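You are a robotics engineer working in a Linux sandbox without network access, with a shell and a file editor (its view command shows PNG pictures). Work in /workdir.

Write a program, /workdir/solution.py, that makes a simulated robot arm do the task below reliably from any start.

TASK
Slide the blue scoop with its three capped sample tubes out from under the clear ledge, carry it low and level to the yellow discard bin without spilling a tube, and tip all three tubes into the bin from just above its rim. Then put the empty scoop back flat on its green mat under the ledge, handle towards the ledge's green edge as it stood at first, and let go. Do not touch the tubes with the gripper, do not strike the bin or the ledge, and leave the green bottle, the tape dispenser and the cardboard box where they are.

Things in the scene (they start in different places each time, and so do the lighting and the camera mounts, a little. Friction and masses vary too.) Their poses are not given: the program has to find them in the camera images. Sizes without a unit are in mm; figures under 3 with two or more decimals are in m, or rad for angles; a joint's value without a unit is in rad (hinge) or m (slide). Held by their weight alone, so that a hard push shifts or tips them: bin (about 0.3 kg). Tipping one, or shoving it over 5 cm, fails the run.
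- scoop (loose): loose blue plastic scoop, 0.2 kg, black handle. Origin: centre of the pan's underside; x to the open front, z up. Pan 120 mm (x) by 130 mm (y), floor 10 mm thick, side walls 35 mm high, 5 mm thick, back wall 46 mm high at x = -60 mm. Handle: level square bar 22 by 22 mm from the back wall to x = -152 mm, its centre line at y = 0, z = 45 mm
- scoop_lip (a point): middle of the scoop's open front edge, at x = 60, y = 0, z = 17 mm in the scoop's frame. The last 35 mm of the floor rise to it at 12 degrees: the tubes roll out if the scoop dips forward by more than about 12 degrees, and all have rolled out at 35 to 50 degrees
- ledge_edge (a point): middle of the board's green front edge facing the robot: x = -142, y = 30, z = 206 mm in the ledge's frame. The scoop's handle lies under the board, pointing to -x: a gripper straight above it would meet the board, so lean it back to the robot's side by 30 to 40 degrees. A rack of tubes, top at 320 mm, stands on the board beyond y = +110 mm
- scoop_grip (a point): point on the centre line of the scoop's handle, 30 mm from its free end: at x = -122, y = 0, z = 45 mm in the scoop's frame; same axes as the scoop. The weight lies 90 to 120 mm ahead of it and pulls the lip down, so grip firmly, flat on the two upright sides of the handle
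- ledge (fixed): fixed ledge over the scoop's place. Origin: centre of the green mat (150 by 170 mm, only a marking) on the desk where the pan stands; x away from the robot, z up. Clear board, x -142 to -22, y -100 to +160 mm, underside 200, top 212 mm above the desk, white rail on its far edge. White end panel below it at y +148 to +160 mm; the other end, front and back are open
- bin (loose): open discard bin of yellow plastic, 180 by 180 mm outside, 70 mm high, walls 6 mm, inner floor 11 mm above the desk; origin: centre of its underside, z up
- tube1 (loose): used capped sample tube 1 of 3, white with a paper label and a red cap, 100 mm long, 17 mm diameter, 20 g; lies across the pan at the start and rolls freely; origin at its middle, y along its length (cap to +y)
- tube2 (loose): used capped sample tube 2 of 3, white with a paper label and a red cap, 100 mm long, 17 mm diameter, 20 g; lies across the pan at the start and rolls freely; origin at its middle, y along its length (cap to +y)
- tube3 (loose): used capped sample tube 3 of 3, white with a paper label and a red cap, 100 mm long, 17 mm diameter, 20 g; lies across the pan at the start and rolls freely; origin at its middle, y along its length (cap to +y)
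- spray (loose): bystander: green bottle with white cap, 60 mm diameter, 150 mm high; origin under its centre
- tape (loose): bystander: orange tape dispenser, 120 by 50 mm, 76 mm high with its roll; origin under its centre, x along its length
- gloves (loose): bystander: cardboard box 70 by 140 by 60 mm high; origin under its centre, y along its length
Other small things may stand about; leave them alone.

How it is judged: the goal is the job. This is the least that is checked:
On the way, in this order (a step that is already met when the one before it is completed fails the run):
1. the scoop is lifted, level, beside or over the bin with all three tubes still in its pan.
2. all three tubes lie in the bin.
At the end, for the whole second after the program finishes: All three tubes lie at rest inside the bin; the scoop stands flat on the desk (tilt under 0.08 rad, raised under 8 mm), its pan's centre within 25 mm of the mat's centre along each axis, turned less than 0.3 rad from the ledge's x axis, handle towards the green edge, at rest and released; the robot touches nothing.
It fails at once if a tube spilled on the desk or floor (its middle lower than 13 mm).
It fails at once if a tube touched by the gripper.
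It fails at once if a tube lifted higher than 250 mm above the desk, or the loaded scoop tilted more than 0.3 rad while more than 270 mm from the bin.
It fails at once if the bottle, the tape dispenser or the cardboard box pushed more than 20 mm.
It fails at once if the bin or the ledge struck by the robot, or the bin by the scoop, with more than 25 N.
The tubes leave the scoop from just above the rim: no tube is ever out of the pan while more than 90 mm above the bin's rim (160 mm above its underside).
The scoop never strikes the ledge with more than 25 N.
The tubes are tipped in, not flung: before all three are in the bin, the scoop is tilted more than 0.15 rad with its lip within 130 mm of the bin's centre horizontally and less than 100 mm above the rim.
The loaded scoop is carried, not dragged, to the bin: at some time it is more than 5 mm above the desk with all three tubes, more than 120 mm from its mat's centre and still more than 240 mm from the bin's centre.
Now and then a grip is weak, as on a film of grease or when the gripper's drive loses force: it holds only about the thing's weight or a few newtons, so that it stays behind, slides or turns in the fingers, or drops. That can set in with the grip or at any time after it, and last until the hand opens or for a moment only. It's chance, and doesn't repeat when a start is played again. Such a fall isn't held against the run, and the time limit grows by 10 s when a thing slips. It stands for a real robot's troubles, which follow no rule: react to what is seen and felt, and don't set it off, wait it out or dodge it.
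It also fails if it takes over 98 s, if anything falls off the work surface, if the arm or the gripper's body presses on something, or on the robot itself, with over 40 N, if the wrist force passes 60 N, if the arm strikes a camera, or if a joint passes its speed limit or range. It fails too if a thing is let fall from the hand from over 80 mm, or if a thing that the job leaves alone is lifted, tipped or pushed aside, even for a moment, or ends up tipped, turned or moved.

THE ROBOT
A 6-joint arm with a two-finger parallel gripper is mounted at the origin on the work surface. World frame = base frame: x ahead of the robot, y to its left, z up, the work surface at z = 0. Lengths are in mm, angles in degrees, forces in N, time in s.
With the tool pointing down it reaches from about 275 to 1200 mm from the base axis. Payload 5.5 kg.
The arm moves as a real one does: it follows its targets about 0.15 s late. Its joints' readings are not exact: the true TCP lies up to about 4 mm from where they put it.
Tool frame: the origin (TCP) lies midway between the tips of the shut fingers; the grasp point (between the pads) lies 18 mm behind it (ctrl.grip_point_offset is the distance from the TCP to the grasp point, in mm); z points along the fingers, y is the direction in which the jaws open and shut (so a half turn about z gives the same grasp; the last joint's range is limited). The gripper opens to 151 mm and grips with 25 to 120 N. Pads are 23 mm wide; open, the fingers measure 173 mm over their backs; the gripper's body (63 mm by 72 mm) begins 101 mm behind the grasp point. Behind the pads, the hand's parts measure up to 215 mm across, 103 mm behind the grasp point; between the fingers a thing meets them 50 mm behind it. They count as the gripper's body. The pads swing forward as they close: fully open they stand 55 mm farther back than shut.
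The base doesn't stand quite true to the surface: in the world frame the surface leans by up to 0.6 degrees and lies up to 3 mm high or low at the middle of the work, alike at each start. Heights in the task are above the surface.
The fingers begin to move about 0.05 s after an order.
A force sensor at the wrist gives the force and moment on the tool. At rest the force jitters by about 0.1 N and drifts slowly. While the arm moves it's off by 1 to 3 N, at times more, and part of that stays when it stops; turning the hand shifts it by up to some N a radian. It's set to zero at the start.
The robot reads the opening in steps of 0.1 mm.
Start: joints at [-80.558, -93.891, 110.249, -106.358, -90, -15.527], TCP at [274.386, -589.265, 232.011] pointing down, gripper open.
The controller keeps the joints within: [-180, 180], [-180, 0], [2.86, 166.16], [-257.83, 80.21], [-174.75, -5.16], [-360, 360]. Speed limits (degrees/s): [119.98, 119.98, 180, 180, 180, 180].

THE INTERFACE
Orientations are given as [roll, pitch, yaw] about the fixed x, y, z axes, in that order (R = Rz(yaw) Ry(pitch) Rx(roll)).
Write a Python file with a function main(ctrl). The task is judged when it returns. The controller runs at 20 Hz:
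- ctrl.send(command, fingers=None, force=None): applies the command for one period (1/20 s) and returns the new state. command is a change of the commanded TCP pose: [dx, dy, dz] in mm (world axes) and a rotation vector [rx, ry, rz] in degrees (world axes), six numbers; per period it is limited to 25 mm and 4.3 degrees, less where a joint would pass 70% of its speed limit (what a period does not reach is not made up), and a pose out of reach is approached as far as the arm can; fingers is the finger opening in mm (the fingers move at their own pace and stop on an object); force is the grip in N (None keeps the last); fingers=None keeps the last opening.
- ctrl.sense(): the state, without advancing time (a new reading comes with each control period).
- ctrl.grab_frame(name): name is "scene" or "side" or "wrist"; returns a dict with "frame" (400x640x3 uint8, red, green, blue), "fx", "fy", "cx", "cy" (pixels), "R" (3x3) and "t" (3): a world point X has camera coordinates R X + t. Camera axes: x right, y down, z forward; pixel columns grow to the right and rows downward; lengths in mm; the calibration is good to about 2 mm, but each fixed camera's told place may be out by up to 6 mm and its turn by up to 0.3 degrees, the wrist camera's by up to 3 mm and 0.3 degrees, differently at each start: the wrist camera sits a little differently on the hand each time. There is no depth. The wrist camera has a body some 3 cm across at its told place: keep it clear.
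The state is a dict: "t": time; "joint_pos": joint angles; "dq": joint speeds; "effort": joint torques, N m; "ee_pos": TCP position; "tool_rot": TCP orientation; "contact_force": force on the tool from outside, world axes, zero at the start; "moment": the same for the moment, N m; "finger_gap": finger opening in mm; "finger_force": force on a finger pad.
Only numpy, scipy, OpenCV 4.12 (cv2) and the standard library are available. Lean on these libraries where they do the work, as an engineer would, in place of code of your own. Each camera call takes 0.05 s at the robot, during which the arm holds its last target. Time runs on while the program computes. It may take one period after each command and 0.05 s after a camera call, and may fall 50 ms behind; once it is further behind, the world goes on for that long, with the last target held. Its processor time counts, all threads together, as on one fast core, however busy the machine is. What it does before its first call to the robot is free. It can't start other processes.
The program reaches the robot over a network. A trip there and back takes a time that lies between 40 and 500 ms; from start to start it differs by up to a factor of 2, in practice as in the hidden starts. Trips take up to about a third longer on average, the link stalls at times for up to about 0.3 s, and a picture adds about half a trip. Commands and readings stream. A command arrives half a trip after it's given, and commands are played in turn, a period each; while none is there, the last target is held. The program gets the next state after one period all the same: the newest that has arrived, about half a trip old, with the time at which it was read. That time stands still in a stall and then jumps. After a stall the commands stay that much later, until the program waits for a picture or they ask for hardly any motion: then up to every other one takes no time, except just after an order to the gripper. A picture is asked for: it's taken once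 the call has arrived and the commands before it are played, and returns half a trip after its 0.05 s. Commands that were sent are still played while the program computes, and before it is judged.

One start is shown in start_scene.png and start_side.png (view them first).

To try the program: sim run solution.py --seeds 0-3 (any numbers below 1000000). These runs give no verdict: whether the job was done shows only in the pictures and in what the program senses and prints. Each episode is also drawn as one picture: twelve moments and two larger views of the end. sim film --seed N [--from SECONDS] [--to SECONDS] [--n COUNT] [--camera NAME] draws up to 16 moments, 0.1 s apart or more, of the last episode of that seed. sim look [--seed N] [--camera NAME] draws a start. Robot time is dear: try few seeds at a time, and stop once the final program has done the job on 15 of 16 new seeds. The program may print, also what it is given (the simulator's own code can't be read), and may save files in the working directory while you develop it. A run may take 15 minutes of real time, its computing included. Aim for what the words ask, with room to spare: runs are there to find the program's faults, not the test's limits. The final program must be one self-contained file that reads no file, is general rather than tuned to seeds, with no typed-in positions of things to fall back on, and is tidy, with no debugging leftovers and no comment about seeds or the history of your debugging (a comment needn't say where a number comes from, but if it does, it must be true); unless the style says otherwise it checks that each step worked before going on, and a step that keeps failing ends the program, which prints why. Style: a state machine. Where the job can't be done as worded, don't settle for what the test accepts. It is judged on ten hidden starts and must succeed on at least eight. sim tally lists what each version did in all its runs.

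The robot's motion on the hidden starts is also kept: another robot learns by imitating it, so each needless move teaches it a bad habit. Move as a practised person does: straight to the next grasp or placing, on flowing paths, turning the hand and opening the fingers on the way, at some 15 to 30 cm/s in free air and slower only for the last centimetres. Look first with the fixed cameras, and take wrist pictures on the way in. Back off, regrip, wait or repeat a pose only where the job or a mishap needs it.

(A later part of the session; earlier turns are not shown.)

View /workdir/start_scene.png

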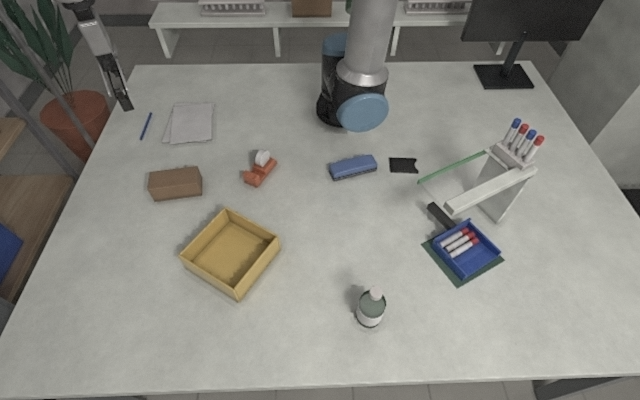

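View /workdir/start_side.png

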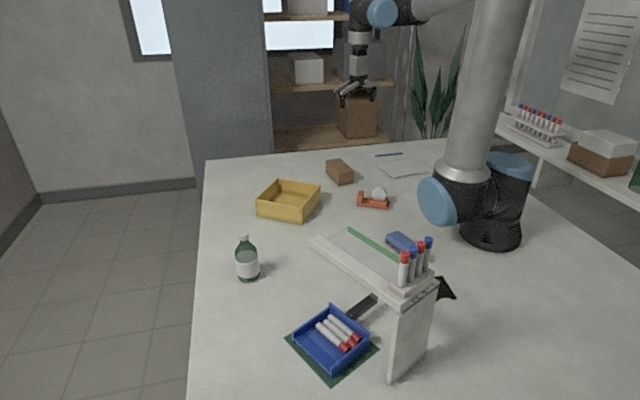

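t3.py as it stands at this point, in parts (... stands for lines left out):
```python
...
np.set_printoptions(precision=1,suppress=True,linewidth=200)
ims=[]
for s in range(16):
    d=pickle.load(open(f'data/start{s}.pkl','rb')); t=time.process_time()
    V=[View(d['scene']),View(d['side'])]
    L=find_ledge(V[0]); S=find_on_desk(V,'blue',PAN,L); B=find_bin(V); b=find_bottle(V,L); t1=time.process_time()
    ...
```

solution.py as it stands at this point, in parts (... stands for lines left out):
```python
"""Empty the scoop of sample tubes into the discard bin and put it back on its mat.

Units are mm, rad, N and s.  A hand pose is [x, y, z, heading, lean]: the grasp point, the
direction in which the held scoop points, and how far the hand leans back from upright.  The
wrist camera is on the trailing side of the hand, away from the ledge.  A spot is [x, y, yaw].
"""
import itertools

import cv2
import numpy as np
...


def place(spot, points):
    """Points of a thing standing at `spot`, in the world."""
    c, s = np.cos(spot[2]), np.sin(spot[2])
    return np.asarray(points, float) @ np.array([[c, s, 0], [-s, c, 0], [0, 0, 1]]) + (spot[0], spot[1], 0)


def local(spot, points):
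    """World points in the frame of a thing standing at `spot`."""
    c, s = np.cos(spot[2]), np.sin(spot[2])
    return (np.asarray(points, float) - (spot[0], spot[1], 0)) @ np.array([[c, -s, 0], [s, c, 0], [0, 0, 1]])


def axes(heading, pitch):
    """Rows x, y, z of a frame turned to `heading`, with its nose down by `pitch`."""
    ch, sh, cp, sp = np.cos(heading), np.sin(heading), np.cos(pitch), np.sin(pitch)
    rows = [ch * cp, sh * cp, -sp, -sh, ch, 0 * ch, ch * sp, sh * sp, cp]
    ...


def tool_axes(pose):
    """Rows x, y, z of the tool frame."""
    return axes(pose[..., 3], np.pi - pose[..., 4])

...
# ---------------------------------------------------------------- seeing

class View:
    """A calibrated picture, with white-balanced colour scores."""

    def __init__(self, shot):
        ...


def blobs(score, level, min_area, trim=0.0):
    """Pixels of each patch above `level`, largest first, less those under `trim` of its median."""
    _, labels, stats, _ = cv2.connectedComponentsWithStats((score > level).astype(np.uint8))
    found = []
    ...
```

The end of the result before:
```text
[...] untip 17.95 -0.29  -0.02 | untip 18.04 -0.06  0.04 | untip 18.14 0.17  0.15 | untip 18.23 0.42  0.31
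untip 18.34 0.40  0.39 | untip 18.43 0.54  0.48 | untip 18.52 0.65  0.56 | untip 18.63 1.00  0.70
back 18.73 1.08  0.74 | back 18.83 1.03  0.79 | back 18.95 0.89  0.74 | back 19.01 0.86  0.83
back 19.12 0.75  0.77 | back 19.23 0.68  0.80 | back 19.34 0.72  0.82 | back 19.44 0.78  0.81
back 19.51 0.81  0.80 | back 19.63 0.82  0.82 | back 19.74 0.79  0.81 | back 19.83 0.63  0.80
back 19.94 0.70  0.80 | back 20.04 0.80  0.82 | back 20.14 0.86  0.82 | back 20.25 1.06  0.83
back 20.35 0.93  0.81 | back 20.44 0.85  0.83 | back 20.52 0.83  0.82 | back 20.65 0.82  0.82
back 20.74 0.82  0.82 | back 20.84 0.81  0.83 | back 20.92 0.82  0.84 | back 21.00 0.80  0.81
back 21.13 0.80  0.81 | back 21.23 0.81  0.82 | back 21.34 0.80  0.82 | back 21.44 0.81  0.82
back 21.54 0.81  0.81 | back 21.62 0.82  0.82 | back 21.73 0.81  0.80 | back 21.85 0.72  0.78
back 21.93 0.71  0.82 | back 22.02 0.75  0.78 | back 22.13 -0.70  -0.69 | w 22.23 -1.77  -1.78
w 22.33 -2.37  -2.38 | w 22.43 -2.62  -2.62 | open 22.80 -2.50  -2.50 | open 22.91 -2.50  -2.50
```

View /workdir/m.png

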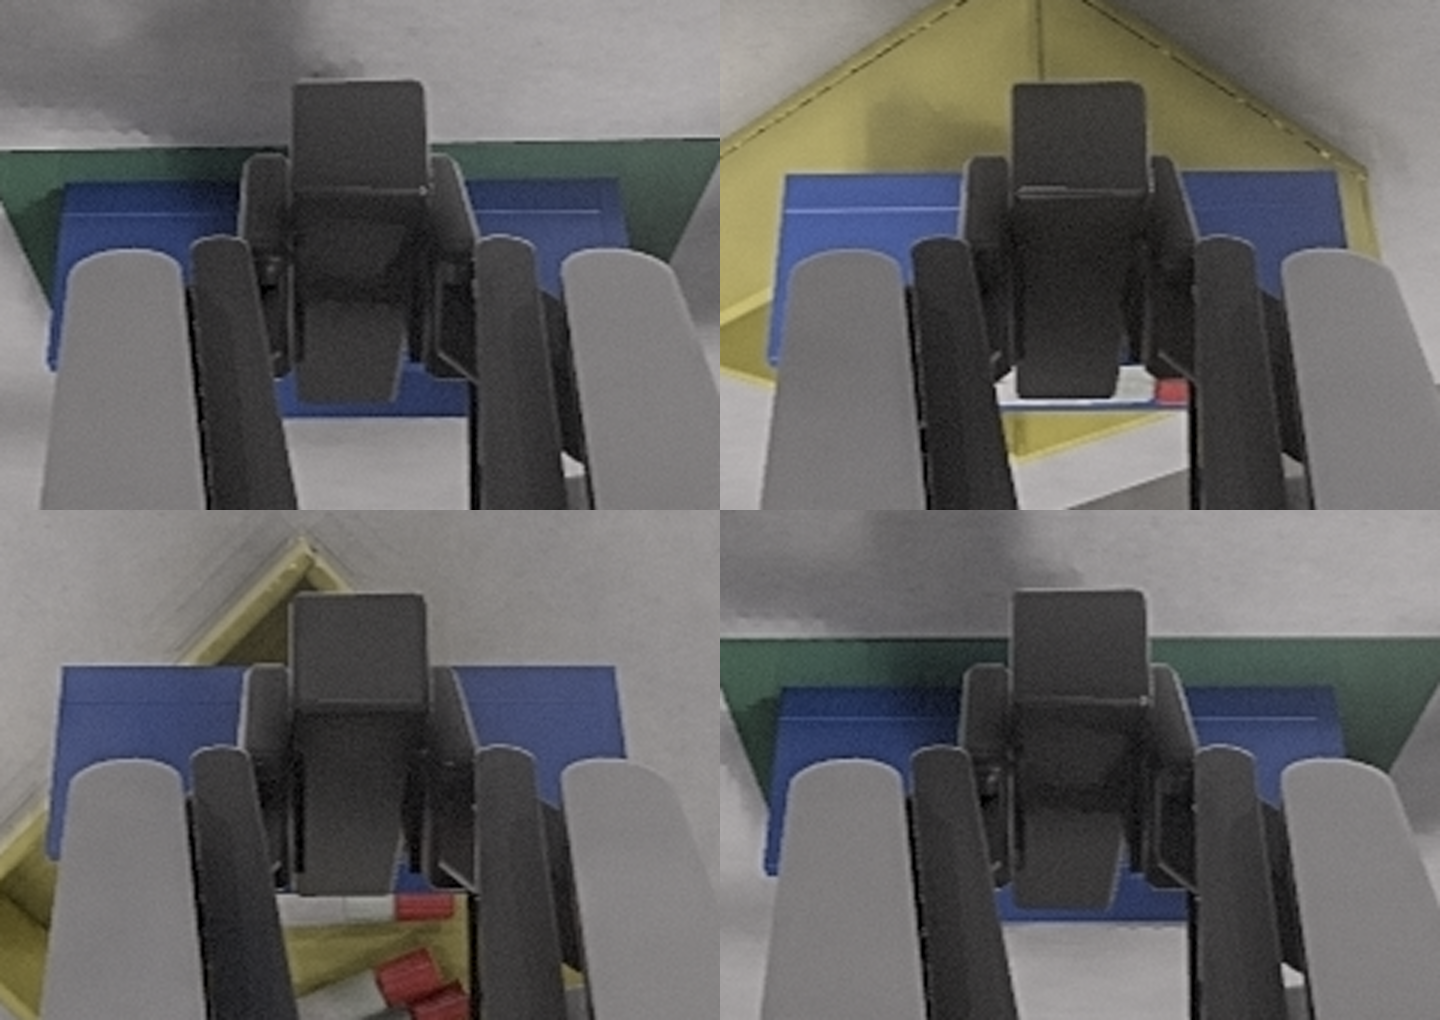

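```bash
cd /workdir; cp solution.py v0.py; cat > solution.py <<'E'
"""Empty the scoop of sample tubes into the discard bin and put it back on its mat.

Units are mm, rad, N and s.
A spot is [x, y, yaw] of a thing standing on the desk.
A scoop pose is [x, y, z, heading, pitch] of the grip point on the handle; pitch dips the lip.
A hand pose is [x, y, z, heading, lean] of the grasp point; lean tilts the hand back from upright.
The wrist camera is kept on the trailing side of the hand, away from the ledge.
"""
import itertools
from collections import Counter, deque
from enum import Enum, auto

import cv2
import numpy as np
from scipy.interpolate import BSpline
from scipy.optimize import least_squares
from scipy.spatial.transform import Rotation

cv2.setNumThreads(1)
deg = np.radians
DT = 0.05


def corners(xs, ys, zs):
    return np.array(list(itertools.product(xs, ys, zs)), float)


# The things, each in its own frame.
PAN = np.vstack([corners((-60, 60), (-65, 65), (0, 35)), corners((-60, -55), (-65, 65), (46,))])
PAN_INSIDE = corners((-55, 42), (-58, 58), (18,))
SCOOP_EDGE = np.vstack([corners((60,), np.linspace(-65, 65, 7), (0,)),
                        corners((30, 0, -30, -60), (-65, 65), (0,)), [(-152, 0, 34)]])
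GRIP = np.array([-122.0, 0, 45])
FOOT = np.array([60.0, 0, 0])             # under the lip: the lowest point of the tipped scoop
HEEL = np.array([-60.0, 0, 0])            # under the back wall
BALANCE = np.array([-20.0, 0, 17])
SCOOP_MASS, TUBES_MASS = 0.2, 0.06        # kg
RIM = 70
BIN = corners((-90, 90), (-90, 90), (0, RIM))
LEDGE_BOXES = [((-142, -100, 200), (-22, 160, 212)),      # board
               ((-45, -100, 190), (-15, 160, 240)),       # rail
               ((-142, 148, 0), (-22, 160, 200)),         # end panel
               ((-142, 110, 212), (-22, 160, 320))]       # rack
GREEN_STRIP_MIDDLE = np.array([-140.0, 5, 208])           # the strip stops short at the rack
GREEN_STRIP_LENGTH = 212

# The robot.
SHOULDER_HEIGHT, UPPER_ARM, FOREARM, WRIST_OFFSET, WRIST_LINK = 181, 613, 572, 174, 120
WRIST_BACK, SENSOR_BACK, HAND_BACK = 381, 400, 178        # behind the grasp point
HAND_MASS = 1.488                         # kg
MIN_SPAN = 200                            # shoulder to first wrist joint, to spare the elbow's limit
JOINT_SPEED = deg(60)
POSE_SCALE = np.array([1, 1, 1, 200, 200.0])              # turns a pose into lengths

# The job.
CARRY_HEIGHT = 15                         # so low that a scoop that slips keeps its tubes
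RETURN_HEIGHT = 20
OVER_RIM, POUR_OVER_RIM = 16, 5
LIP_SHORT = 22                            # the lip stops this far before the bin's centre
TIP_ANGLE = deg(50)
MAX_DROOP = deg(7)                        # a scoop that hangs lower in the hand is gripped anew
STANDOFF = 70
MARGIN = 28
LOOK_GAP, NEAR_GAP, HANDLE_GAP, EMPTY_GAP = 110, 46, 22, 11
FIRM, SOFT = 120, 30                      # grip forces
BUMP_FORCE = 25
FREE_SPEED, CARRY_SPEED, NEAR_SPEED = 290, 190, 150
MAX_FAILURES = 4


class State(Enum):
    SURVEY = auto()
    REACH = auto()
    LOOK = auto()
    ENTER = auto()
    CLOSE = auto()
    CARRY = auto()
    TIP = auto()
    RETURN = auto()
    RELEASE = auto()
    CLEAR_BIN = auto()
    LAY_DOWN = auto()
    SEARCH = auto()
    DONE = auto()


class StepFailed(Exception):
    """A step did not work; `then` is the state that puts it right, if the step knows one."""

    def __init__(self, why, then=None):
        super().__init__(why)
        self.then = then


# ---------------------------------------------------------------- geometry

def wrap(angle):
    return (angle + np.pi) % (2 * np.pi) - np.pi


def smoothstep(u):
    u = np.clip(u, 0, 1)
    return u * u * (3 - 2 * u)


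def travelled(points):
    return np.r_[0, np.cumsum(np.linalg.norm(np.diff(points, axis=0), axis=1))]


def axes(heading, pitch):
    """Rows x, y, z of a frame turned to `heading`, with its nose down by `pitch`."""
    ch, sh, cp, sp = np.cos(heading), np.sin(heading), np.cos(pitch), np.sin(pitch)
    rows = [ch * cp, sh * cp, -sp, -sh, ch, 0 * ch, ch * sp, sh * sp, cp]
    return np.stack(rows, -1).reshape(np.shape(heading) + (3, 3))


def place(spot, points):
    """Points of a thing standing at `spot`, in the world."""
    return np.asarray(points, float) @ axes(spot[2], 0.0) + (spot[0], spot[1], 0)


def local(spot, points):
    """World points in the frame of a thing standing at `spot`."""
    return (np.asarray(points, float) - (spot[0], spot[1], 0)) @ axes(spot[2], 0.0).T


def tool_axes(hand):
    """Rows x, y, z of the tool frame."""
    return axes(hand[..., 3], np.pi - hand[..., 4])


def backed_off(hand, distance):
    return hand - np.r_[distance * tool_axes(hand)[2], 0, 0]


def counterpart(pose, lean):
    """Hand pose for a scoop pose, and the reverse, if the hand leans by `lean` on the level scoop."""
    return pose * (1, 1, 1, 1, -1) + (0, 0, 0, 0, lean)


def on_scoop(scoop, points):
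    """One point or several of the scoop, in the world, at one scoop pose or several."""
    offset = (points - GRIP) @ axes(scoop[..., 3], scoop[..., 4])
    return offset + (scoop[..., :3] if points.ndim == 1 else scoop[..., None, :3])


def scoop_at(spot, height=0.0):
    return np.r_[place(spot, GRIP + (0, 0, height)), spot[2], 0]


def pitched(scoop, pitch):
    """Scoop poses turned about their foot to the given pitch."""
    heading, pitch = np.broadcast_arrays(scoop[..., 3], pitch)
    grip = on_scoop(scoop, FOOT) + (GRIP - FOOT) @ axes(heading, pitch)
    return np.concatenate([grip, heading[..., None], pitch[..., None]], -1)


def raised(pose, height):
    return pose + np.multiply.outer(height, (0, 0, 1, 0, 0))


def box_distance(points, low, high):
    beyond = np.maximum(low - points, points - high)
    return np.sqrt((np.maximum(beyond, 0) ** 2).sum(-1)) + np.minimum(beyond.max(-1), 0)


# ---------------------------------------------------------------- seeing

class View:
    """A calibrated picture, with white-balanced colour scores."""

    def __init__(self, shot):
        self.R, self.t = np.array(shot["R"]), np.array(shot["t"])
        self.focal = np.array([shot["fx"], shot["fy"]])
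        self.centre = np.array([shot["cx"], shot["cy"]])
        self.eye = -self.R.T @ self.t
        rgb = cv2.GaussianBlur(shot["frame"].astype(np.float32), (0, 0), 0.7)
        sample = rgb[::6, ::6].reshape(-1, 3)
        greys = sample[np.ptp(sample, axis=1) < 0.25 * sample.mean(1)]
        desk = greys[greys.mean(1) >= np.median(greys.mean(1))]
        r, g, b = cv2.split(rgb * (160 / np.median(desk, axis=0)))
        total = r + g + b + 30
        self.red = (r - np.maximum(g, b)) / total
        self.green = (g - np.maximum(r, b)) / total
        self.blue = (b - np.maximum(r, g)) / total
        self.yellow = (np.minimum(r, g) - b - np.maximum(r - g, 0) / 2) / total

    def project(self, points):
        seen = np.asarray(points, float) @ self.R.T + self.t
        return seen[..., :2] / seen[..., 2:] * self.focal + self.centre

    def on_plane(self, pixels, z):
        ray = (np.asarray(pixels, float) - self.centre) / self.focal
        ray = np.concatenate([ray, np.ones_like(ray[..., :1])], -1) @ self.R
        return self.eye + ray * (z - self.eye[2]) / ray[..., 2:]

    def outside(self, pixels, points):
        """Signed distance of pixels from the convex silhouette of world points."""
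        seen = self.project(points)
        hull = seen[cv2.convexHull(seen.astype(np.float32), returnPoints=False)[:, 0]]
        edge = np.roll(hull, -1, 0) - hull
        normal = np.c_[edge[:, 1], -edge[:, 0]] / np.linalg.norm(edge, axis=1, keepdims=True)
        return (pixels @ normal.T - (hull * normal).sum(1)).max(-1)


def patches(score, level, min_area, trim=0.0):
    """Pixels of each patch above `level`, largest first, less those under `trim` of its median."""
    _, labels, stats, _ = cv2.connectedComponentsWithStats((score > level).astype(np.uint8))
    found = []
    for i in np.argsort(-stats[:, 4]):
        x, y, w, h, area = stats[i]
        if i and area >= min_area:
            pixels = np.argwhere(labels[y:y + h, x:x + w] == i)[:, ::-1] + (x, y)
            values = score[pixels[:, 1], pixels[:, 0]]
            found.append(pixels[values > trim * np.median(values)])
    return found


def outline(view, score, expected, trim):
    """Points round the convex hull of the coloured patches at the `expected` world points, or None."""
    found = patches(score, 0.025, 40, trim)
    away = [view.outside(patch.mean(0), expected) for patch in found]
    large = [distance for patch, distance in zip(found, away) if len(patch) > 200]
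    if not large or min(large) > 60:
        return None
    pixels = np.vstack([patch for patch, distance in zip(found, away) if distance <= max(min(large), 3)])
    hull = cv2.convexHull(pixels.astype(np.float32))[:, 0]
    hull = np.vstack([hull, hull[:1]])
    along = travelled(hull)
    at = np.linspace(0, along[-1], 80, endpoint=False)
    return np.c_[np.interp(at, along, hull[:, 0]), np.interp(at, along, hull[:, 1])]


def fit_silhouette(sightings, shape, guess, spread):
    """Parameters, about `spread` from `guess`, at which `shape` has the sighted outlines; and the misfit in pixels."""
    sightings = [(view, pixels) for view, pixels in sightings if pixels is not None]
    if not sightings:
        return guess, np.inf

    def misfit(u):
        points = shape(guess + u * spread)
        return np.concatenate([view.outside(pixels, points) for view, pixels in sightings] + [u])

    fit = least_squares(misfit, np.zeros(len(guess)), loss="soft_l1", f_scale=0.7, ftol=1e-3, max_nfev=30)
    return guess + fit.x * spread, np.median(np.abs(fit.fun[:-len(guess)]))


def fit_scoop(views, guess, spread, starts=((0, 0),)):
    """Best scoop pose and its misfit, starting from `guess` turned by each (heading, pitch) of `starts`."""
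    sightings = [(view, outline(view, view.blue, on_scoop(guess, PAN), 0.35)) for view in views]
    fits = [fit_silhouette(sightings, lambda pose: on_scoop(pose, PAN), guess + (0, 0, 0, *start), np.array(spread))
            for start in starts]
    return min(fits, key=lambda fit: fit[1])


def find_ledge(view):
    """Spot of the mat, from the long thin green strip on the board's edge."""
    found = []
    for patch in patches(view.green, 0.012, 60, trim=0.4):
        points = view.on_plane(patch, GREEN_STRIP_MIDDLE[2])[:, :2]
        middle = points.mean(0)
        ahead = np.linalg.eigh(np.cov(points.T))[1][:, 0]
        ahead *= np.sign(ahead @ middle)
        along = (points - middle) @ (-ahead[1], ahead[0])
        error = abs(np.ptp(along) - GREEN_STRIP_LENGTH) + 10 * max(0, ((points - middle) @ ahead).std() - 7)
        strip = np.r_[middle, np.arctan2(ahead[1], ahead[0])]
        mat = place(strip, (0, (along.min() + along.max()) / 2, 0) - GREEN_STRIP_MIDDLE)
        if error < 60 and mat[0] > 0 and np.hypot(*mat[:2]) < 1200:
            found.append((error, np.r_[mat[:2], strip[2]]))
    if not found:
        raise StepFailed("the ledge's green edge is not in sight")
    return min(found, key=lambda item: item[0])[1]


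def find_bin(views):
    for patch in patches(views[0].yellow, 0.05, 800)[:2]:
        guess = np.r_[views[0].on_plane(patch.mean(0), RIM / 2)[:2], 0]
        sightings = [(view, outline(view, view.yellow, place(guess, BIN), 0.2)) for view in views]
        fits = [fit_silhouette(sightings, lambda spot: place(spot, BIN), guess + (0, 0, yaw), np.array([30, 30, 0.5]))
                for yaw in deg([0, 30, 60])]
        spot, misfit = min(fits, key=lambda fit: fit[1])
        if misfit < 3:
            return spot
    raise StepFailed("the bin is not in sight")


def find_bystanders(views, ledge, bin_spot):
    """Boxes (spot, low, high) round the green bottle and the orange and brown things on the desk."""
    x, y = np.meshgrid(np.arange(150, 1200, 6.0), np.arange(-900, 900, 6.0))
    shoulder = np.dstack([x, y, np.full_like(x, 95)])
    green = np.prod([cv2.remap(cv2.GaussianBlur(view.green, (0, 0), 4), view.project(shoulder).astype(np.float32),
                               None, cv2.INTER_LINEAR).clip(0) for view in views], 0)
    green[box_distance(local(ledge, shoulder)[..., :2], (-340, -130), (130, 190)) < 0] = 0
    if green.max() < 5e-6:
        raise StepFailed("the bottle is not in sight")
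    bottle = shoulder[np.unravel_index(green.argmax(), green.shape)]
    boxes = [(np.r_[bottle[:2], ledge[2] / 2], (-42, -42, 0), (42, 42, 160))]
    for patch in patches(views[0].red, 0.05, 200):
        centre, size, angle = cv2.minAreaRect(views[0].on_plane(patch, 35)[:, :2].astype(np.float32))
        known = min(np.linalg.norm(spot[:2] - centre) for spot in (ledge, bin_spot)) < 130
        if not known and centre[0] > 0 and max(size) < 250:
            half = np.array(size) / 2
            boxes.append((np.r_[centre, deg(angle)], np.r_[-half, 0], np.r_[half, 80]))
    return boxes


def find_caps(view, before):
    """Pixel positions of the red caps that were not there in the view `before`."""
    old = cv2.dilate((before.red > 0.04).astype(np.uint8), np.ones((5, 5), np.uint8))
    return np.reshape([patch.mean(0) for patch in patches(view.red * (old == 0), 0.11, 8)], (-1, 2))


# ---------------------------------------------------------------- planning

def hand_spheres(gap):
    """Spheres (x, y, z, radius) that cover hand and wrist, in tool axes from the grasp point."""
    knuckle = 45 + gap / 4
    finger = [(0, gap / 2 + 3, 5, 14), (0, gap / 2 + 8, -25, 16), (0, (gap / 2 + knuckle) / 2 + 5, -60, 24),
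              (0, knuckle, -103, 28)]
    body = [(0, 0, -z, 38) for z in (120, 140, 160, 180, 205)] + [(0, 0, -z, 50) for z in (250, 300, 360)]
    camera = [(100, -12, -206, 26), (60, -6, -215, 22)]
    return np.array(finger + [(x, -y, z, r) for x, y, z, r in finger] + body + camera)


def arm_shape(hand):
    """How far the wrist keeps from the shoulder, and the angles of base, upper arm and forearm."""
    tool = tool_axes(hand)[..., 2, :]
    wrist = hand[..., :3] - WRIST_BACK * tool
    radius = np.hypot(wrist[..., 0], wrist[..., 1])
    out = np.sqrt(np.maximum(radius ** 2 - WRIST_OFFSET ** 2, 1))
    base = np.arctan2(wrist[..., 1], wrist[..., 0]) - np.arctan2(WRIST_OFFSET, out)
    tilt = np.arctan2(tool[..., 0] * np.cos(base) + tool[..., 1] * np.sin(base), -tool[..., 2])
    out = out - WRIST_LINK * np.cos(tilt)
    up = wrist[..., 2] - WRIST_LINK * np.sin(tilt) - SHOULDER_HEIGHT
    span, rise = np.hypot(out, up), np.arctan2(up, out)
    skew = (UPPER_ARM ** 2 - FOREARM ** 2) / span
    upper = rise + np.arccos(np.clip((span + skew) / (2 * UPPER_ARM), -1, 1))
    fore = rise - np.arccos(np.clip((span - skew) / (2 * FOREARM), -1, 1))
    return np.minimum(span, radius - 70), np.stack([base, upper, fore], -1)


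def smooth_path(control_points, guess, penalty):
    """Short, smooth spline with little `penalty`; `control_points` maps parameters to its seven poses."""
    knots = np.r_[0, 0, 0, np.linspace(0, 1, 5), 1, 1, 1]
    basis = BSpline.design_matrix(np.linspace(0, 1, 32), knots, 3).toarray()

    def residuals(batch):
        poses = basis @ control_points(batch)
        step = np.diff(poses * POSE_SCALE, axis=1)
        terms = 0.5 * step, 5 * np.diff(step, axis=1), 3 * np.minimum(penalty(poses), 0)
        return np.hstack([term.reshape(len(batch), -1) for term in terms])

    def jacobian(x):
        values = residuals(x + np.vstack([np.zeros_like(x), 0.1 * np.eye(len(x))]))
        return (values[1:] - values[0]).T / 0.1

    fit = least_squares(lambda x: residuals(x[None])[0], guess, jacobian, x_scale=30, ftol=3e-3, max_nfev=20)
    return BSpline(knots, control_points(fit.x[None])[0], 3)(np.linspace(0, 1, 160))


class Planner:
    """Paths that keep hand and scoop clear of things, and the arm clear of itself."""

    def __init__(self, ledge, bin_spot, bystanders):
        self.ledge, self.bin, self.bystanders = ledge, bin_spot, bystanders
        self.desk = 0.0

    def clearance(self, points):
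        """Distance of each point from the ledge and the bystanders."""
        at_ledge = local(self.ledge, points)
        return np.min([box_distance(at_ledge, low, high) for low, high in LEDGE_BOXES]
                      + [box_distance(local(spot, points), low, high) for spot, low, high in self.bystanders], 0)

    def from_bin(self, points):
        """Level distance of points from the bin's walls, negative over the bin."""
        return box_distance(local(self.bin, points)[..., :2], BIN[0, :2], BIN[-1, :2])

    def hand_room(self, hand, gap):
        """Clearance of each part of the hand, and the elbow's reserve on the same scale."""
        spheres = hand_spheres(gap)
        centres = hand[..., None, :3] + spheres[:, :3] @ tool_axes(hand)
        free = np.minimum(self.clearance(centres), box_distance(local(self.bin, centres), BIN[0], BIN[-1]))
        reserve = (arm_shape(hand)[0][..., None] - MIN_SPAN) / 2 + MARGIN
        return np.concatenate([free - spheres[:, 3], reserve], -1)

    def scoop_room(self, scoop, lean):
        return np.concatenate([self.hand_room(counterpart(scoop, lean), HANDLE_GAP),
                               self.clearance(on_scoop(scoop, SCOOP_EDGE))], -1)

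    @staticmethod
    def require_clear(room):
        if room.min() < min(6, room[[0, -1]].min() - 3):
            raise StepFailed("there is no clear path")

    def mat(self):
        return scoop_at(self.ledge, self.desk)

    def best_lean(self, scoop):
        """The lean that leaves most room, both for taking the scoop and for putting it on the mat."""
        leans, ends = deg(np.arange(31, 40)), raised(np.array([scoop, self.mat()]), 10)
        room = [self.hand_room(counterpart(ends, lean), HANDLE_GAP).min() for lean in leans]
        return leans[np.argmax(np.minimum(room, MARGIN) - np.abs(leans - deg(35)))]

    def reach(self, start, goal):
        """Path of the open hand."""
        def control_points(batch):
            ends = np.broadcast_to([start, goal], (len(batch), 2, 5))
            return np.concatenate([ends[:, :1], batch.reshape(-1, 5, 5) / POSE_SCALE, ends[:, 1:]], 1)

        def penalty(poses):
            return np.dstack([self.hand_room(poses, LOOK_GAP) - MARGIN - 10, poses[..., 2] - min(start[2], goal[2])])

        guess = start + np.array([[0.08], [0.25], [0.5], [0.75], [0.92]]) * (goal - start)
        radius = np.linalg.norm(guess[:, :2], axis=1, keepdims=True)
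        guess[:, :2] *= np.maximum(1, min(np.hypot(*start[:2]), np.hypot(*goal[:2])) / radius)
        path = smooth_path(control_points, (guess * POSE_SCALE).ravel(), penalty)
        self.require_clear(self.hand_room(path, LOOK_GAP))
        return path

    def over_bin(self, heading):
        """Level scoop poses with the lip where the tubes are to leave it."""
        back = LIP_SHORT + FOOT[0] - GRIP[0]
        return np.stack(np.broadcast_arrays(self.bin[0] - back * np.cos(heading), self.bin[1] - back * np.sin(heading),
                                            self.desk + GRIP[2] + RIM + OVER_RIM, heading, 0), -1)

    def carry(self, start, lean, height, goal=None, to_bin=True):
        """Level scoop path from rest on the desk, `height` above it, and rising just before the bin.

        Without a `goal` it ends over the bin at the handiest heading."""
        flat = [0, 1, 3]

        def control_points(batch):
            control = np.tile(start, (len(batch), 7, 1))
            control[:, 1:6, flat] = batch[:, :15].reshape(-1, 5, 3) / POSE_SCALE[flat]
            control[:, 6] = self.over_bin(batch[:, 15] / POSE_SCALE[3]) if goal is None else goal
            return control

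        def with_height(poses):
            to_go = self.from_bin(on_scoop(poses, SCOOP_EDGE)).min(-1)
            rise = to_bin * np.maximum.accumulate(smoothstep((85 - to_go) / 75), -1)
            wanted = self.desk + GRIP[2] + height + rise * (RIM + OVER_RIM - CARRY_HEIGHT)
            return raised(poses, wanted - poses[..., 2]), to_go

        def penalty(poses):
            poses, to_go = with_height(poses)
            return np.dstack([self.scoop_room(poses, lean), to_go + 1e3 * to_bin]) - MARGIN

        towards = self.bin[:2] - start[:2]
        turn = wrap(np.arctan2(towards[1], towards[0]) - start[3])
        end = self.over_bin(start[3] + 0.75 * turn) if goal is None else goal
        guess = (start + np.array([[0.08], [0.25], [0.5], [0.75], [0.92]]) * (end - start)) * POSE_SCALE
        guess = np.r_[guess[:, flat].ravel(), [end[3] * POSE_SCALE[3]] if goal is None else []]
        path, to_go = with_height(smooth_path(control_points, guess, penalty))

        along = travelled(path[:, flat] * POSE_SCALE[flat])
        path = self.leave_desk(start, path, along / np.clip(to_go[0] - 20, 1, 40))
        if not to_bin:
            path = self.leave_desk(goal, path[:0:-1], (along[-1] - along[::-1]) / 40)[::-1]
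            path = np.vstack([start, path])
        self.require_clear(self.scoop_room(path, lean))
        return path

    @staticmethod
    def leave_desk(rest, path, progress):
        """The path from `rest`, going straight up at first and at its own height once `progress` is 1."""
        missing = np.maximum(path[:, 2] - rest[2] - 5, 0) * (1 - np.minimum(progress, 1)) ** 3
        return np.vstack([rest, raised(path, -missing)])

    def tip(self, start, angle):
        """Scoop path from `start`, at the bin, that tips about the foot and lowers it close to the rim."""
        ready = pitched(self.over_bin(start[3]), start[4])
        if np.linalg.norm(ready[:2] - start[:2]) < 10:
            ready = start
        share = np.linspace(0, 1, 40)
        path = pitched(ready, start[4] + share * (angle - start[4]))
        sink = on_scoop(ready, FOOT)[2] - self.desk - RIM - POUR_OVER_RIM
        path = raised(path, -sink * share ** 2 * min(1, angle / TIP_ANGLE))
        return np.vstack([start, raised(start, max(0, ready[2] - start[2])), path])

    def back_from_bin(self, start, lean, height):
        """Level scoop path from where the foot is at `start`, down from the bin and onto the mat."""
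        return self.carry(self.mat(), lean, height, goal=pitched(start, 0.0))[::-1]

    def put_back(self, start, lean, height):
        """Scoop path from `start`, tipped at the bin, that levels out on the way to the mat."""
        level = self.back_from_bin(start, lean, height)
        along = travelled(on_scoop(level, FOOT))
        start_over_rim = raised(start, max(0, self.desk + RIM + POUR_OVER_RIM - on_scoop(start, FOOT)[2]))
        path = pitched(level, start[4] * (1 - np.minimum(along / 130, 1)) ** 2)
        path = raised(path, (start_over_rim[2] - path[0, 2]) * (1 - np.minimum(along / 25, 1)) ** 2)
        self.require_clear(self.scoop_room(path, lean))
        return np.vstack([start, path])


def timed(path, speed, acceleration=600.0, landing=False):
    """Hand poses along a path, one a period, slowing for bends and, if `landing`, for the last centimetre."""
    along = travelled(path * POSE_SCALE)
    if along[-1] < 0.1:
        return path[-1:]
    at, step = np.linspace(0, along[-1], int(along[-1] / 3) + 4, retstep=True)
    path = np.stack([np.interp(at, along, column) for column in path.T], 1)
    bend = np.linalg.norm(np.diff(path * POSE_SCALE, 2, axis=0), axis=1) / step ** 2
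    joint_turn = np.abs(np.gradient(arm_shape(path)[1], step, axis=0)).max(1)
    limit = np.minimum(speed, JOINT_SPEED / (joint_turn + 1e-9))
    if landing:
        limit = np.minimum(limit, 35 + 5 * (at[-1] - at))
    squared = np.r_[0, np.minimum(limit[1:-1] ** 2, 1.5 * acceleration / (bend + 1e-9)), 0]
    pace = np.sqrt((squared + 2 * acceleration * np.abs(at[:, None] - at)).min(1))
    clock = np.r_[0, np.cumsum(2 * step / (pace[1:] + pace[:-1]))]
    ticks = np.linspace(0, clock[-1], int(np.ceil(clock[-1] / DT)) + 1)
    progress = np.cumsum(np.convolve(np.diff(np.interp(ticks, clock, at)), (0.25, 0.5, 0.25)))
    return np.stack([np.interp(progress, at, column) for column in path.T], 1)


# ---------------------------------------------------------------- moving and feeling

class Arm:
    """Streams hand poses to the controller and keeps its latest readings."""

    def __init__(self, ctrl):
        self.ctrl = ctrl
        self.readings = deque([ctrl.sense()], 3)
        self.order = {}
        self.target = self.hand(self.state)

    @property
    def state(self):
        return self.readings[-1]

    def hand(self, state):
        """Hand pose of a reading."""
        x, y, z = Rotation.from_euler("xyz", state["tool_rot"], degrees=True).as_matrix().T
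        grasp = np.array(state["ee_pos"]) - self.ctrl.grip_point_offset * z
        return np.r_[grasp, np.arctan2(-y[0], y[1]), np.arctan2(-x[2], -z[2])]

    def fingers(self, gap=None, force=None):
        """Order for the gripper, sent with the next pose."""
        self.order = {"fingers": gap, "force": force}

    def step(self, hand):
        old, new = tool_axes(self.target), tool_axes(hand)
        shift = hand[:3] - self.target[:3] + self.ctrl.grip_point_offset * (new[2] - old[2])
        turn = Rotation.from_matrix(new.T @ old).as_rotvec(degrees=True)
        state = self.ctrl.send(np.r_[shift, turn], **self.order)
        self.target, self.order = hand, {}
        if state["t"] > self.state["t"]:
            self.readings.append(state)

    def follow(self, poses, alarm=lambda: False):
        """Play the poses until `alarm`; returns those that are left.  A bump makes it back up and fail."""
        limit = BUMP_FORCE + max(0, self.force() - 10)
        for i, pose in enumerate(poses):
            self.step(pose)
            if self.force() > limit:
                for earlier in poses[max(0, i - 12):i][::-1]:
                    self.step(earlier)
                raise StepFailed("the hand met something")
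            if alarm():
                return poses[i:]
        return poses[:0]

    def force(self):
        return np.linalg.norm(self.state["contact_force"])

    def wait(self, condition, timeout):
        """Hold still until `condition`; says whether it came."""
        for _ in range(round(timeout / DT)):
            self.step(self.target)
            if condition():
                return True
        return False

    def lag(self):
        return np.linalg.norm((self.hand(self.state) - self.target) * POSE_SCALE)

    def settle(self):
        """Wait for the hand to arrive; if it stays short, go on from where it is."""
        if not self.wait(lambda: self.lag() < 2, 1.5) and self.lag() > 5:
            self.target = self.hand(self.state)

    def look(self, camera):
        view = View(self.ctrl.grab_frame(camera))
        state = self.ctrl.sense()
        if state["t"] > self.state["t"]:
            self.readings.append(state)
        return view

    def load(self, lean):
        """Moment about the jaws' axis (N m) that is not the hand's own, and what 1 kg of scoop would give."""
        gaps = np.diff([state["t"] for state in self.readings])
        if len(gaps) < 2 or gaps.max() > 0.13:
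            return None
        hands = np.array([self.hand(state) for state in self.readings])
        tool = tool_axes(hands)
        sensor = hands[1, :3] - SENSOR_BACK * tool[1, 2]

        def per_kg(centres):
            acceleration = np.diff(np.diff(centres, axis=0) / gaps[:, None], axis=0)[0] / gaps.mean()
            return np.cross(centres[1] - sensor, (0, 0, -9810) - acceleration) @ tool[1, 1] / 1e6

        own = HAND_MASS * per_kg(hands[:, :3] - HAND_BACK * tool[:, 2])
        return self.readings[1]["moment"] @ tool[1, 1] - own, per_kg(on_scoop(counterpart(hands, lean), BALANCE))


class SlipWatch:
    """Tells from finger force and wrist moment when the hand no longer bears the whole scoop."""

    def __init__(self, arm):
        self.arm = arm
        self.weighings = []
        self.short, self.seen = 0, None

    def scoop_mass(self):
        return np.median(self.weighings) if len(self.weighings) >= 6 else SCOOP_MASS

    def reset(self):
        self.short = 0

    def slipping(self, lean, tubes, aloft, weigh=False):
        """`tubes` is the mass in the pan; the moment counts only with the grasp point above the height `aloft`."""
        state = self.arm.state
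        if state["finger_force"] < 0.3 * FIRM or state["finger_gap"] < EMPTY_GAP:
            return True
        load = self.arm.load(lean)
        if load is None or state is self.seen or self.arm.hand(self.arm.readings[0])[2] < aloft:
            return self.short >= 2
        self.seen = state
        moment, per_kg = load
        mass = self.scoop_mass() + tubes
        self.short = self.short + 1 if moment < mass * (per_kg - 1.15) else 0
        if weigh and not self.short:
            self.weighings.append(moment / per_kg - tubes)
        return self.short >= 2


# ---------------------------------------------------------------- the job

class Job:
    """The state machine: each handler does one step, checks it, and names the next state."""

    def __init__(self, ctrl):
        self.arm = Arm(ctrl)
        self.watch = SlipWatch(self.arm)
        self.plan = self.first_view = self.scoop = self.lean = None
        self.droop = 0.0                  # how far the scoop has turned down in the fingers
        self.aligned = self.holding = self.slipped = self.emptied = self.spilled = False

    def run(self):
        state, failures = State.SURVEY, Counter()
        while state is not State.DONE:
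            try:
                state = getattr(self, "do_" + state.name.lower())()
            except StepFailed as failure:
                failures[state] += 1
                if failures[state] >= MAX_FAILURES:
                    print(f"Giving up: {state.name} failed {failures[state]} times, last because {failure}.")
                    return
                print(f"{state.name}: {failure}.")
                state = failure.then or self.fallback()
        print("The scoop is back on its mat, " + ("but a tube missed the bin." if self.spilled else "emptied into the bin."))

    def fallback(self):
        if self.plan is None:
            return State.SURVEY
        return State.CLEAR_BIN if self.holding else State.SEARCH

    # Helpers.

    def grasp(self):
        return counterpart(self.scoop, self.lean)

    def carried(self):
        """Pose of the scoop if it is still in the hand as it was gripped."""
        return counterpart(self.arm.target, self.lean)

    def on_desk(self, scoop):
        return abs(scoop[4]) < deg(8) and scoop[2] < self.plan.desk + GRIP[2] + 12

    def feel(self, weigh=False, tubes=None):
        if tubes is None:
            tubes = 0 if self.emptied else TUBES_MASS
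        return self.watch.slipping(self.lean, tubes, self.plan.desk + GRIP[2] + 9 + 180 * self.droop, weigh)

    def inspect_grip(self):
        """Stop and measure with the wrist camera how the scoop hangs in the hand."""
        self.arm.settle()
        view = self.arm.look("wrist")
        gripped = counterpart(self.arm.hand(self.arm.state), self.lean)
        self.scoop, misfit = fit_scoop([view], gripped, (3, 3, 3, 0.02, 0.3), ((0, self.droop), (0, self.droop + 0.35)))
        self.droop = max(0, self.scoop[4] - gripped[4])
        if self.arm.state["finger_gap"] < EMPTY_GAP:
            raise StepFailed("the scoop has dropped", State.RELEASE)
        return misfit < 3 and np.linalg.norm(self.scoop[:3] - gripped[:3]) < 8

    def haul(self, path, speed, landing=False):
        """Take the scoop along a path, watching the grip; says whether the grip held."""
        hands = counterpart(path, self.lean)
        end = hands[-1]

        def alarm():
            setting_down = landing and np.linalg.norm(self.arm.target[:2] - end[:2]) < 8
            return self.feel(weigh=not self.emptied) and not setting_down

        for _ in range(MAX_FAILURES):
            self.watch.reset()
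            hands = self.arm.follow(timed(hands, speed, landing=landing), alarm)
            if not len(hands):
                return True
            droop = self.droop
            in_place = self.inspect_grip()
            self.watch.reset()
            if not in_place or self.droop > droop + deg(2.5) or self.arm.wait(self.feel, 0.25):
                break
        self.slipped = True
        return False

    # States.

    def do_survey(self):
        views = [self.arm.look("scene"), self.arm.look("side")]
        ledge, bin_spot = find_ledge(views[0]), find_bin(views)
        self.scoop, misfit = fit_scoop(views, scoop_at(ledge), (30, 30, 0, 0.3, 0))
        if misfit > 3:
            raise StepFailed("the scoop is not in sight at the ledge")
        self.plan = Planner(ledge, bin_spot, find_bystanders(views, ledge, bin_spot))
        self.first_view = views[0]
        return State.REACH

    def do_reach(self):
        self.lean = self.plan.best_lean(self.scoop)
        path = self.plan.reach(self.arm.target, backed_off(self.grasp(), STANDOFF))
        self.arm.fingers(LOOK_GAP)
        self.arm.follow(timed(path, FREE_SPEED))
        return State.LOOK

    def do_look(self):
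        """Measure the scoop from the hand, before taking it or after putting it down."""
        flat = self.on_desk(self.scoop)
        spread = (20, 20, 2, 0.2, 0) if flat else (20, 20, 20, 0.2, 0.2)
        scoop, misfit = fit_scoop([self.arm.look("wrist")], self.scoop, spread)
        if misfit > (1.5 if flat else 3) or flat and not self.on_desk(scoop):
            raise StepFailed("the scoop does not lie as expected", State.SEARCH)
        if not self.aligned:
            shift = on_scoop(scoop, np.zeros(3)) - on_scoop(self.scoop, np.zeros(3))
            self.plan.ledge = self.plan.ledge + (shift[0], shift[1], 0)
            self.plan.desk, self.aligned = shift[2], True
        self.scoop = scoop
        off_mat = local(self.plan.ledge, on_scoop(scoop, np.zeros(3)))[:2]
        if self.emptied and flat and np.abs(off_mat).max() < 12 and abs(wrap(scoop[3] - self.plan.ledge[2])) < 0.12:
            return State.DONE
        aside = (backed_off(self.grasp(), STANDOFF) - self.arm.target) * POSE_SCALE
        if np.linalg.norm(aside) > 45:
            raise StepFailed("the scoop lies aside of the hand", State.REACH)
        return State.ENTER

    def do_enter(self):
        grasp = self.grasp()
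        bend = np.array([self.arm.target, backed_off(grasp, 0.75 * STANDOFF), backed_off(grasp, 0.4 * STANDOFF), grasp])
        path = BSpline([0] * 4 + [1] * 4, bend, 3)(np.linspace(0, 1, 30))
        self.arm.fingers(NEAR_GAP)
        self.arm.follow(timed(path, NEAR_SPEED))
        return State.CLOSE

    def do_close(self):
        arm = self.arm
        arm.fingers(0, FIRM)
        firm = arm.wait(lambda: arm.state["finger_force"] > 0.8 * FIRM, 1.5)
        if not EMPTY_GAP < arm.state["finger_gap"] < HANDLE_GAP + 4 or arm.lag() > 6:
            arm.settle()
            raise StepFailed("the fingers missed the handle", State.RELEASE)
        if not firm:
            arm.fingers(NEAR_GAP)
            arm.wait(lambda: arm.state["finger_gap"] > HANDLE_GAP + 10, 1.5)
            raise StepFailed("the grip is weak", State.CLOSE)
        self.holding, self.slipped, self.droop = True, False, 0.0
        if self.emptied:
            return State.RETURN
        return State.CARRY if self.on_desk(self.scoop) else State.TIP

    def do_carry(self):
        if self.haul(self.plan.carry(self.carried(), self.lean, CARRY_HEIGHT), CARRY_SPEED):
            return State.TIP
        lip = on_scoop(self.scoop, SCOOP_EDGE[:7])
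        on_rim = self.plan.from_bin(lip).min() < 0 and lip[:, 2].min() > self.plan.desk + RIM / 2
        raise StepFailed("the scoop slipped in the fingers", State.TIP if on_rim else State.CLEAR_BIN)

    def do_tip(self):
        """Tip the tubes out.  A scoop that has slipped leans on the rim and needs less turning of the hand."""
        start = self.carried()
        angle = max(start[4] + deg(14), deg(28)) if self.slipped else max(start[4], TIP_ANGLE)
        poses = timed(counterpart(self.plan.tip(start, angle), self.lean), NEAR_SPEED)
        self.watch.reset()
        if len(self.arm.follow(poses, lambda: not self.slipped and self.feel(tubes=0))):
            self.slipped = True
        self.arm.wait(lambda: False, 0.1)
        view = self.arm.look("scene")
        self.slipped |= not self.inspect_grip() or self.droop > MAX_DROOP
        caps = find_caps(view, self.first_view)
        if self.scoop[4] < deg(35) or (view.outside(caps, on_scoop(self.scoop, PAN_INSIDE)) < 0).any():
            raise StepFailed("the scoop is not empty yet", State.TIP)
        strays = caps[view.outside(caps, np.vstack([place(self.plan.bin, BIN), on_scoop(self.scoop, PAN)])) > 4]
        self.emptied, self.spilled = True, (self.plan.from_bin(view.on_plane(strays, 10)) < 200).any()
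        if self.slipped:
            raise StepFailed("the scoop slipped while tipping", State.CLEAR_BIN)
        return State.RETURN

    def do_return(self):
        start, height = self.carried(), RETURN_HEIGHT + 180 * self.droop
        if self.on_desk(start):
            path = self.plan.carry(start, self.lean, height, goal=self.plan.mat(), to_bin=False)
        else:
            path = self.plan.put_back(start, self.lean, height)
        if not self.haul(path, FREE_SPEED, landing=True):
            raise StepFailed("the scoop slipped in the fingers", State.CLEAR_BIN)
        self.scoop = self.plan.mat()
        return State.RELEASE

    def do_release(self):
        arm = self.arm
        dropped = arm.state["finger_gap"] < EMPTY_GAP
        arm.wait(lambda: False, 0.15)
        arm.fingers(LOOK_GAP)
        if not arm.wait(lambda: arm.state["finger_gap"] > HANDLE_GAP + 3, 2):
            raise StepFailed("the fingers do not open", State.RELEASE)
        self.holding = False
        arm.follow(timed(np.array([arm.target, backed_off(arm.target, STANDOFF)]), NEAR_SPEED))
        return State.SEARCH if dropped else State.LOOK

    def do_clear_bin(self):
        """Bring a slipped scoop down from the bin, with a soft grip that lets it yield to the rim."""
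        start = self.carried()
        low = self.plan.desk + GRIP[2] + CARRY_HEIGHT
        if self.plan.from_bin(on_scoop(start, SCOOP_EDGE)).min() < 85 and start[2] > low + 8:
            way = self.plan.back_from_bin(start, self.lean, CARRY_HEIGHT)
            way = way[:np.argmax(way[:, 2] < low + 0.5) + 1]
            levelling = pitched(start, np.linspace(start[4], 0, 30))
            levelling = raised(levelling, np.linspace(0, way[0, 2] - levelling[-1, 2], 30))
            levelling[:, 4] = np.maximum(levelling[:, 4] - self.droop, 0)
            self.arm.fingers(force=SOFT)
            self.arm.follow(timed(counterpart(np.vstack([start, levelling, way]), self.lean), NEAR_SPEED))
            self.inspect_grip()
        return State.LAY_DOWN

    def do_lay_down(self):
        """Lower the handle until the scoop, its lip already on the desk, lies flat."""
        start = self.carried()
        heel = on_scoop(self.scoop, HEEL)[2] - self.plan.desk
        drop = np.clip(heel * (FOOT - GRIP)[0] / (FOOT - HEEL)[0], 0, max(0, start[2] - self.plan.desk - GRIP[2]))
        self.arm.fingers(force=SOFT)
        self.arm.follow(timed(counterpart(raised(start, np.array([0, -drop])), self.lean), NEAR_SPEED, landing=True))
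        self.scoop = np.r_[self.scoop[:2], self.plan.desk + GRIP[2], self.scoop[3], 0]
        return State.RELEASE

    def do_search(self):
        """Find a scoop that has got away: flat on the desk, or leaning on the bin."""
        views = [self.arm.look("scene"), self.arm.look("side")]
        middle = on_scoop(self.scoop, np.zeros(3))
        turns = [(turn, 0) for turn in deg([0, -25, 25])]
        scoop, misfit = fit_scoop(views[:1], scoop_at(np.r_[middle[:2], self.scoop[3]], self.plan.desk),
                                  (60, 60, 0, 0.4, 0), turns)
        if misfit > 1 or self.plan.from_bin(on_scoop(scoop, SCOOP_EDGE)).min() < -10:
            leaning = [(0, pitch - self.scoop[4]) for pitch in deg([0, 30, 60])]
            scoop, misfit = fit_scoop(views, self.scoop, (60, 60, 60, 0.4, 0.5), leaning)
        if misfit > 2.5 or on_scoop(scoop, PAN)[:, 2].min() < self.plan.desk - 15:
            raise StepFailed("the scoop cannot be found", State.SEARCH)
        self.scoop = scoop
        return State.REACH


def main(ctrl):
    Job(ctrl).run()
E
cat > t4.py <<'E'
import pickle,time,sys
from solution import *
np.set_printoptions(precision=1,suppress=True,linewidth=220)
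U=np.array([1,1,1,57.3,57.3])
for s in range(16):
    d=pickle.load(open(f'data/start{s}.pkl','rb')); t=time.process_time()
    V=[View(d['scene']),View(d['side'])]
    L=find_ledge(V[0]); S,mf=fit_scoop(V,scoop_at(L),(30,30,0,.3,0)); B=find_bin(V); b=find_bystanders(V,L,B); t1=time.process_time()
    P=Planner(L,B,b)
    lean=P.best_lean(S); g=counterpart(S,lean); so=backed_off(g,STANDOFF)
    q0=np.array([274.4,-589.3,250,deg(115),0])
    r=P.reach(q0,so); t2=time.process_time(); c=P.carry(S,lean,CARRY_HEIGHT); t3=time.process_time(); tp=P.tip(c[-1],TIP_ANGLE); c2=P.put_back(tp[-1],lean,30); t4=time.process_time()
    def inf(p,gap,v):
        ro=P.hand_room(p,gap); T=timed(p,v); dq=np.abs(np.diff(arm_shape(T)[1],axis=0)).max()/DT*57.3
        return '%.0f/%.0f T%.1f dq%.0f w%.1f'%(ro[:,:-1].min(),arm_shape(p)[0].min(),len(T)*DT,dq,np.linalg.norm(np.diff(T[:,3:],axis=0),axis=1).max()*57.3)
    H=lambda p:counterpart(p,lean)
    print(s,'%.1f'%mf,B[:2],[x[0][:2] for x in b][0],len(b),'lean %.0f'%np.degrees(lean),'|',inf(r,110,FREE_SPEED),'%.0f'%(r[:,4].min()*57),'|',inf(H(c),22,CARRY_SPEED),'h%.0f'%np.degrees(c[-1,3]),'|',inf(H(tp),22,NEAR_SPEED),'|',inf(H(c2),22,FREE_SPEED),'| %.2f %.2f %.2f %.2f'%(t1-t,t2-t1,t3-t2,t4-t3))
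rows,pics=pickle.load(open('data/run_453420472_43105.pkl','rb'))
class C: grip_point_offset=18; sense=lambda s:rows[0][4]
A=Arm(C())
for k,(n,i,st,f) in enumerate(pics):
    if n!='wrist': continue
    h=A.hand(st); v=View(f); lean=deg(37); t=time.process_time()
    if k in(2,3,14):
        g=counterpart(backed_off(h,-70),lean); p,m=fit_scoop([v],g,(20,20,2,.2,0))
    else:
        g=counterpart(h,lean); p,m=fit_scoop([v],g,(3,3,3,.02,.3),((0,0),(0,.35)))
    print(k,'%.1f'%st['t'],(p-g)*U,'%.2f'%m,'%.3f'%(time.process_time()-t))
E
OMP_NUM_THREADS=1 python3 t4.py
```

```text
0 1.2 [ 620.2 -313.8] [762.   6.] 4 lean 39 | 37/199 T3.9 dq59 w2.1 0 | 26/199 T3.1 dq44 w1.6 h-53 | 103/274 T2.0 dq39 w1.6 | 27/199 T3.2 dq43 w2.6 | 0.06 0.08 0.09 0.13
1 1.0 [ 617.8 -322.5] [768. -18.] 3 lean 35 | 51/219 T3.8 dq57 w1.6 0 | 36/200 T3.5 dq39 w1.7 h-56 | 80/310 T2.0 dq34 w1.6 | 27/198 T3.8 dq42 w2.7 | 0.06 0.06 0.07 0.05
2 1.6 [ 640.3 -297.1] [780.  30.] 3 lean 36 | 33/218 T4.0 dq59 w2.0 0 | 26/198 T3.1 dq40 w1.4 h-47 | 92/279 T2.0 dq34 w1.6 | 27/194 T3.5 dq39 w2.7 | 0.06 0.10 0.12 0.17
3 0.5 [ 634.6 -269. ] [792. -24.] 4 lean 32 | 40/190 T3.8 dq28 w2.4 -3 | 27/184 T2.8 dq35 w2.1 h-41 | 111/259 T2.0 dq27 w1.6 | 21/189 T3.5 dq57 w2.9 | 0.06 0.06 0.13 0.20
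4 1.1 [ 653.9 -327.3] [786.   0.] 2 lean 38 | 47/219 T4.0 dq60 w1.9 0 | 28/228 T3.2 dq37 w1.2 h-56 | 80/327 T2.0 dq37 w1.6 | 28/209 T3.6 dq45 w2.7 | 0.06 0.11 0.06 0.08
5 1.0 [ 622.8 -273. ] [774.  24.] 4 lean 35 | 47/219 T4.1 dq60 w1.8 0 | 34/244 T3.2 dq36 w1.2 h-55 | 80/319 T2.0 dq34 w1.6 | 26/236 T3.5 dq43 w2.7 | 0.05 0.14 0.04 0.11
6 0.5 [ 600.3 -251.3] [762. -48.] 4 lean 37 | 40/203 T3.9 dq56 w2.0 0 | 27/199 T2.9 dq45 w1.9 h-49 | 80/257 T2.0 dq35 w1.6 | 28/187 T3.2 dq50 w2.9 | 0.06 0.09 0.11 0.09
7 0.6 [ 642.8 -274.8] [768.  -6.] 4 lean 35 | 43/221 T4.0 dq60 w1.7 0 | 29/225 T3.3 dq38 w1.3 h-52 | 94/315 T2.0 dq34 w1.6 | 26/232 T3.6 dq43 w2.7 | 0.06 0.10 0.04 0.10
8 1.3 [ 635.  -280.1] [762. -36.] 2 lean 35 | 50/218 T3.9 dq59 w1.7 0 | 33/200 T3.2 dq40 w1.5 h-50 | 80/294 T2.0 dq33 w1.6 | 27/199 T3.6 dq44 w2.7 | 0.05 0.06 0.06 0.06
9 1.2 [ 637.5 -309.4] [786.  48.] 3 lean 37 | 39/214 T3.6 dq44 w1.6 0 | 27/198 T3.2 dq41 w2.2 h-53 | 89/301 T2.0 dq36 w1.6 | 28/190 T3.5 dq46 w2.8 | 0.06 0.06 0.16 0.06
10 0.9 [ 642.6 -326.1] [792. -18.] 2 lean 35 | 45/218 T3.8 dq59 w1.9 0 | 30/207 T3.1 dq39 w1.4 h-51 | 95/304 T2.0 dq34 w1.6 | 26/217 T3.5 dq44 w2.7 | 0.06 0.09 0.03 0.10
11 1.2 [ 624.3 -257.2] [768. -18.] 4 lean 35 | 38/218 T4.0 dq60 w2.0 0 | 25/198 T3.0 dq41 w1.2 h-47 | 80/267 T2.0 dq32 w1.6 | 27/198 T3.4 dq46 w2.5 | 0.05 0.11 0.16 0.15
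12 1.1 [ 659.6 -316.4] [792.  12.] 2 lean 35 | 50/219 T4.2 dq60 w1.8 0 | 28/232 T3.4 dq36 w1.1 h-53 | 80/333 T2.0 dq34 w1.6 | 26/219 T3.7 dq42 w2.6 | 0.06 0.12 0.04 0.08
13 0.4 [ 589.9 -254.9] [786.  30.] 4 lean 35 | 44/219 T4.2 dq60 w1.8 0 | 32/249 T3.2 dq37 w1.3 h-58 | 85/309 T2.0 dq33 w1.6 | 27/221 T3.5 dq44 w2.7 | 0.06 0.15 0.04 0.09
14 0.3 [ 634.9 -233.2] [792. -12.] 2 lean 36 | 46/217 T3.6 dq46 w1.6 0 | 28/200 T2.9 dq42 w2.0 h-48 | 78/287 T2.0 dq35 w1.6 | 28/199 T3.2 dq44 w2.9 | 0.06 0.04 0.04 0.05
15 1.0 [ 599.6 -283.4] [786. -24.] 3 lean 35 | 47/219 T4.2 dq60 w1.7 0 | 30/240 T3.2 dq37 w1.3 h-58 | 82/311 T2.0 dq34 w1.6 | 26/241 T3.6 dq43 w2.6 | 0.05 0.10 0.03 0.09
2 4.5 [-0.6 -1.6 -4.4  0.4  0. ] 0.75 0.010
3 5.8 [  8.7   1.9 -12.    1.8   0. ] 1.80 0.010
4 7.4 [11.4  6.3  0.8  0.3  8.4] 0.61 0.020
5 8.9 [15.   2.1  2.5  0.2 10.2] 0.88 0.028
6 13.4 [  6.9 -14.3   5.4   0.5  13.5] 0.79 0.023
9 16.6 [  5.7 -11.   -0.8  -0.2  16.2] 0.48 0.017
12 22.7 [14.3  3.1  2.5 -0.9 10.5] 0.80 0.021
13 24.8 [ 37.4  16.1 -49.9   0.2   6.1] 0.80 0.021
```

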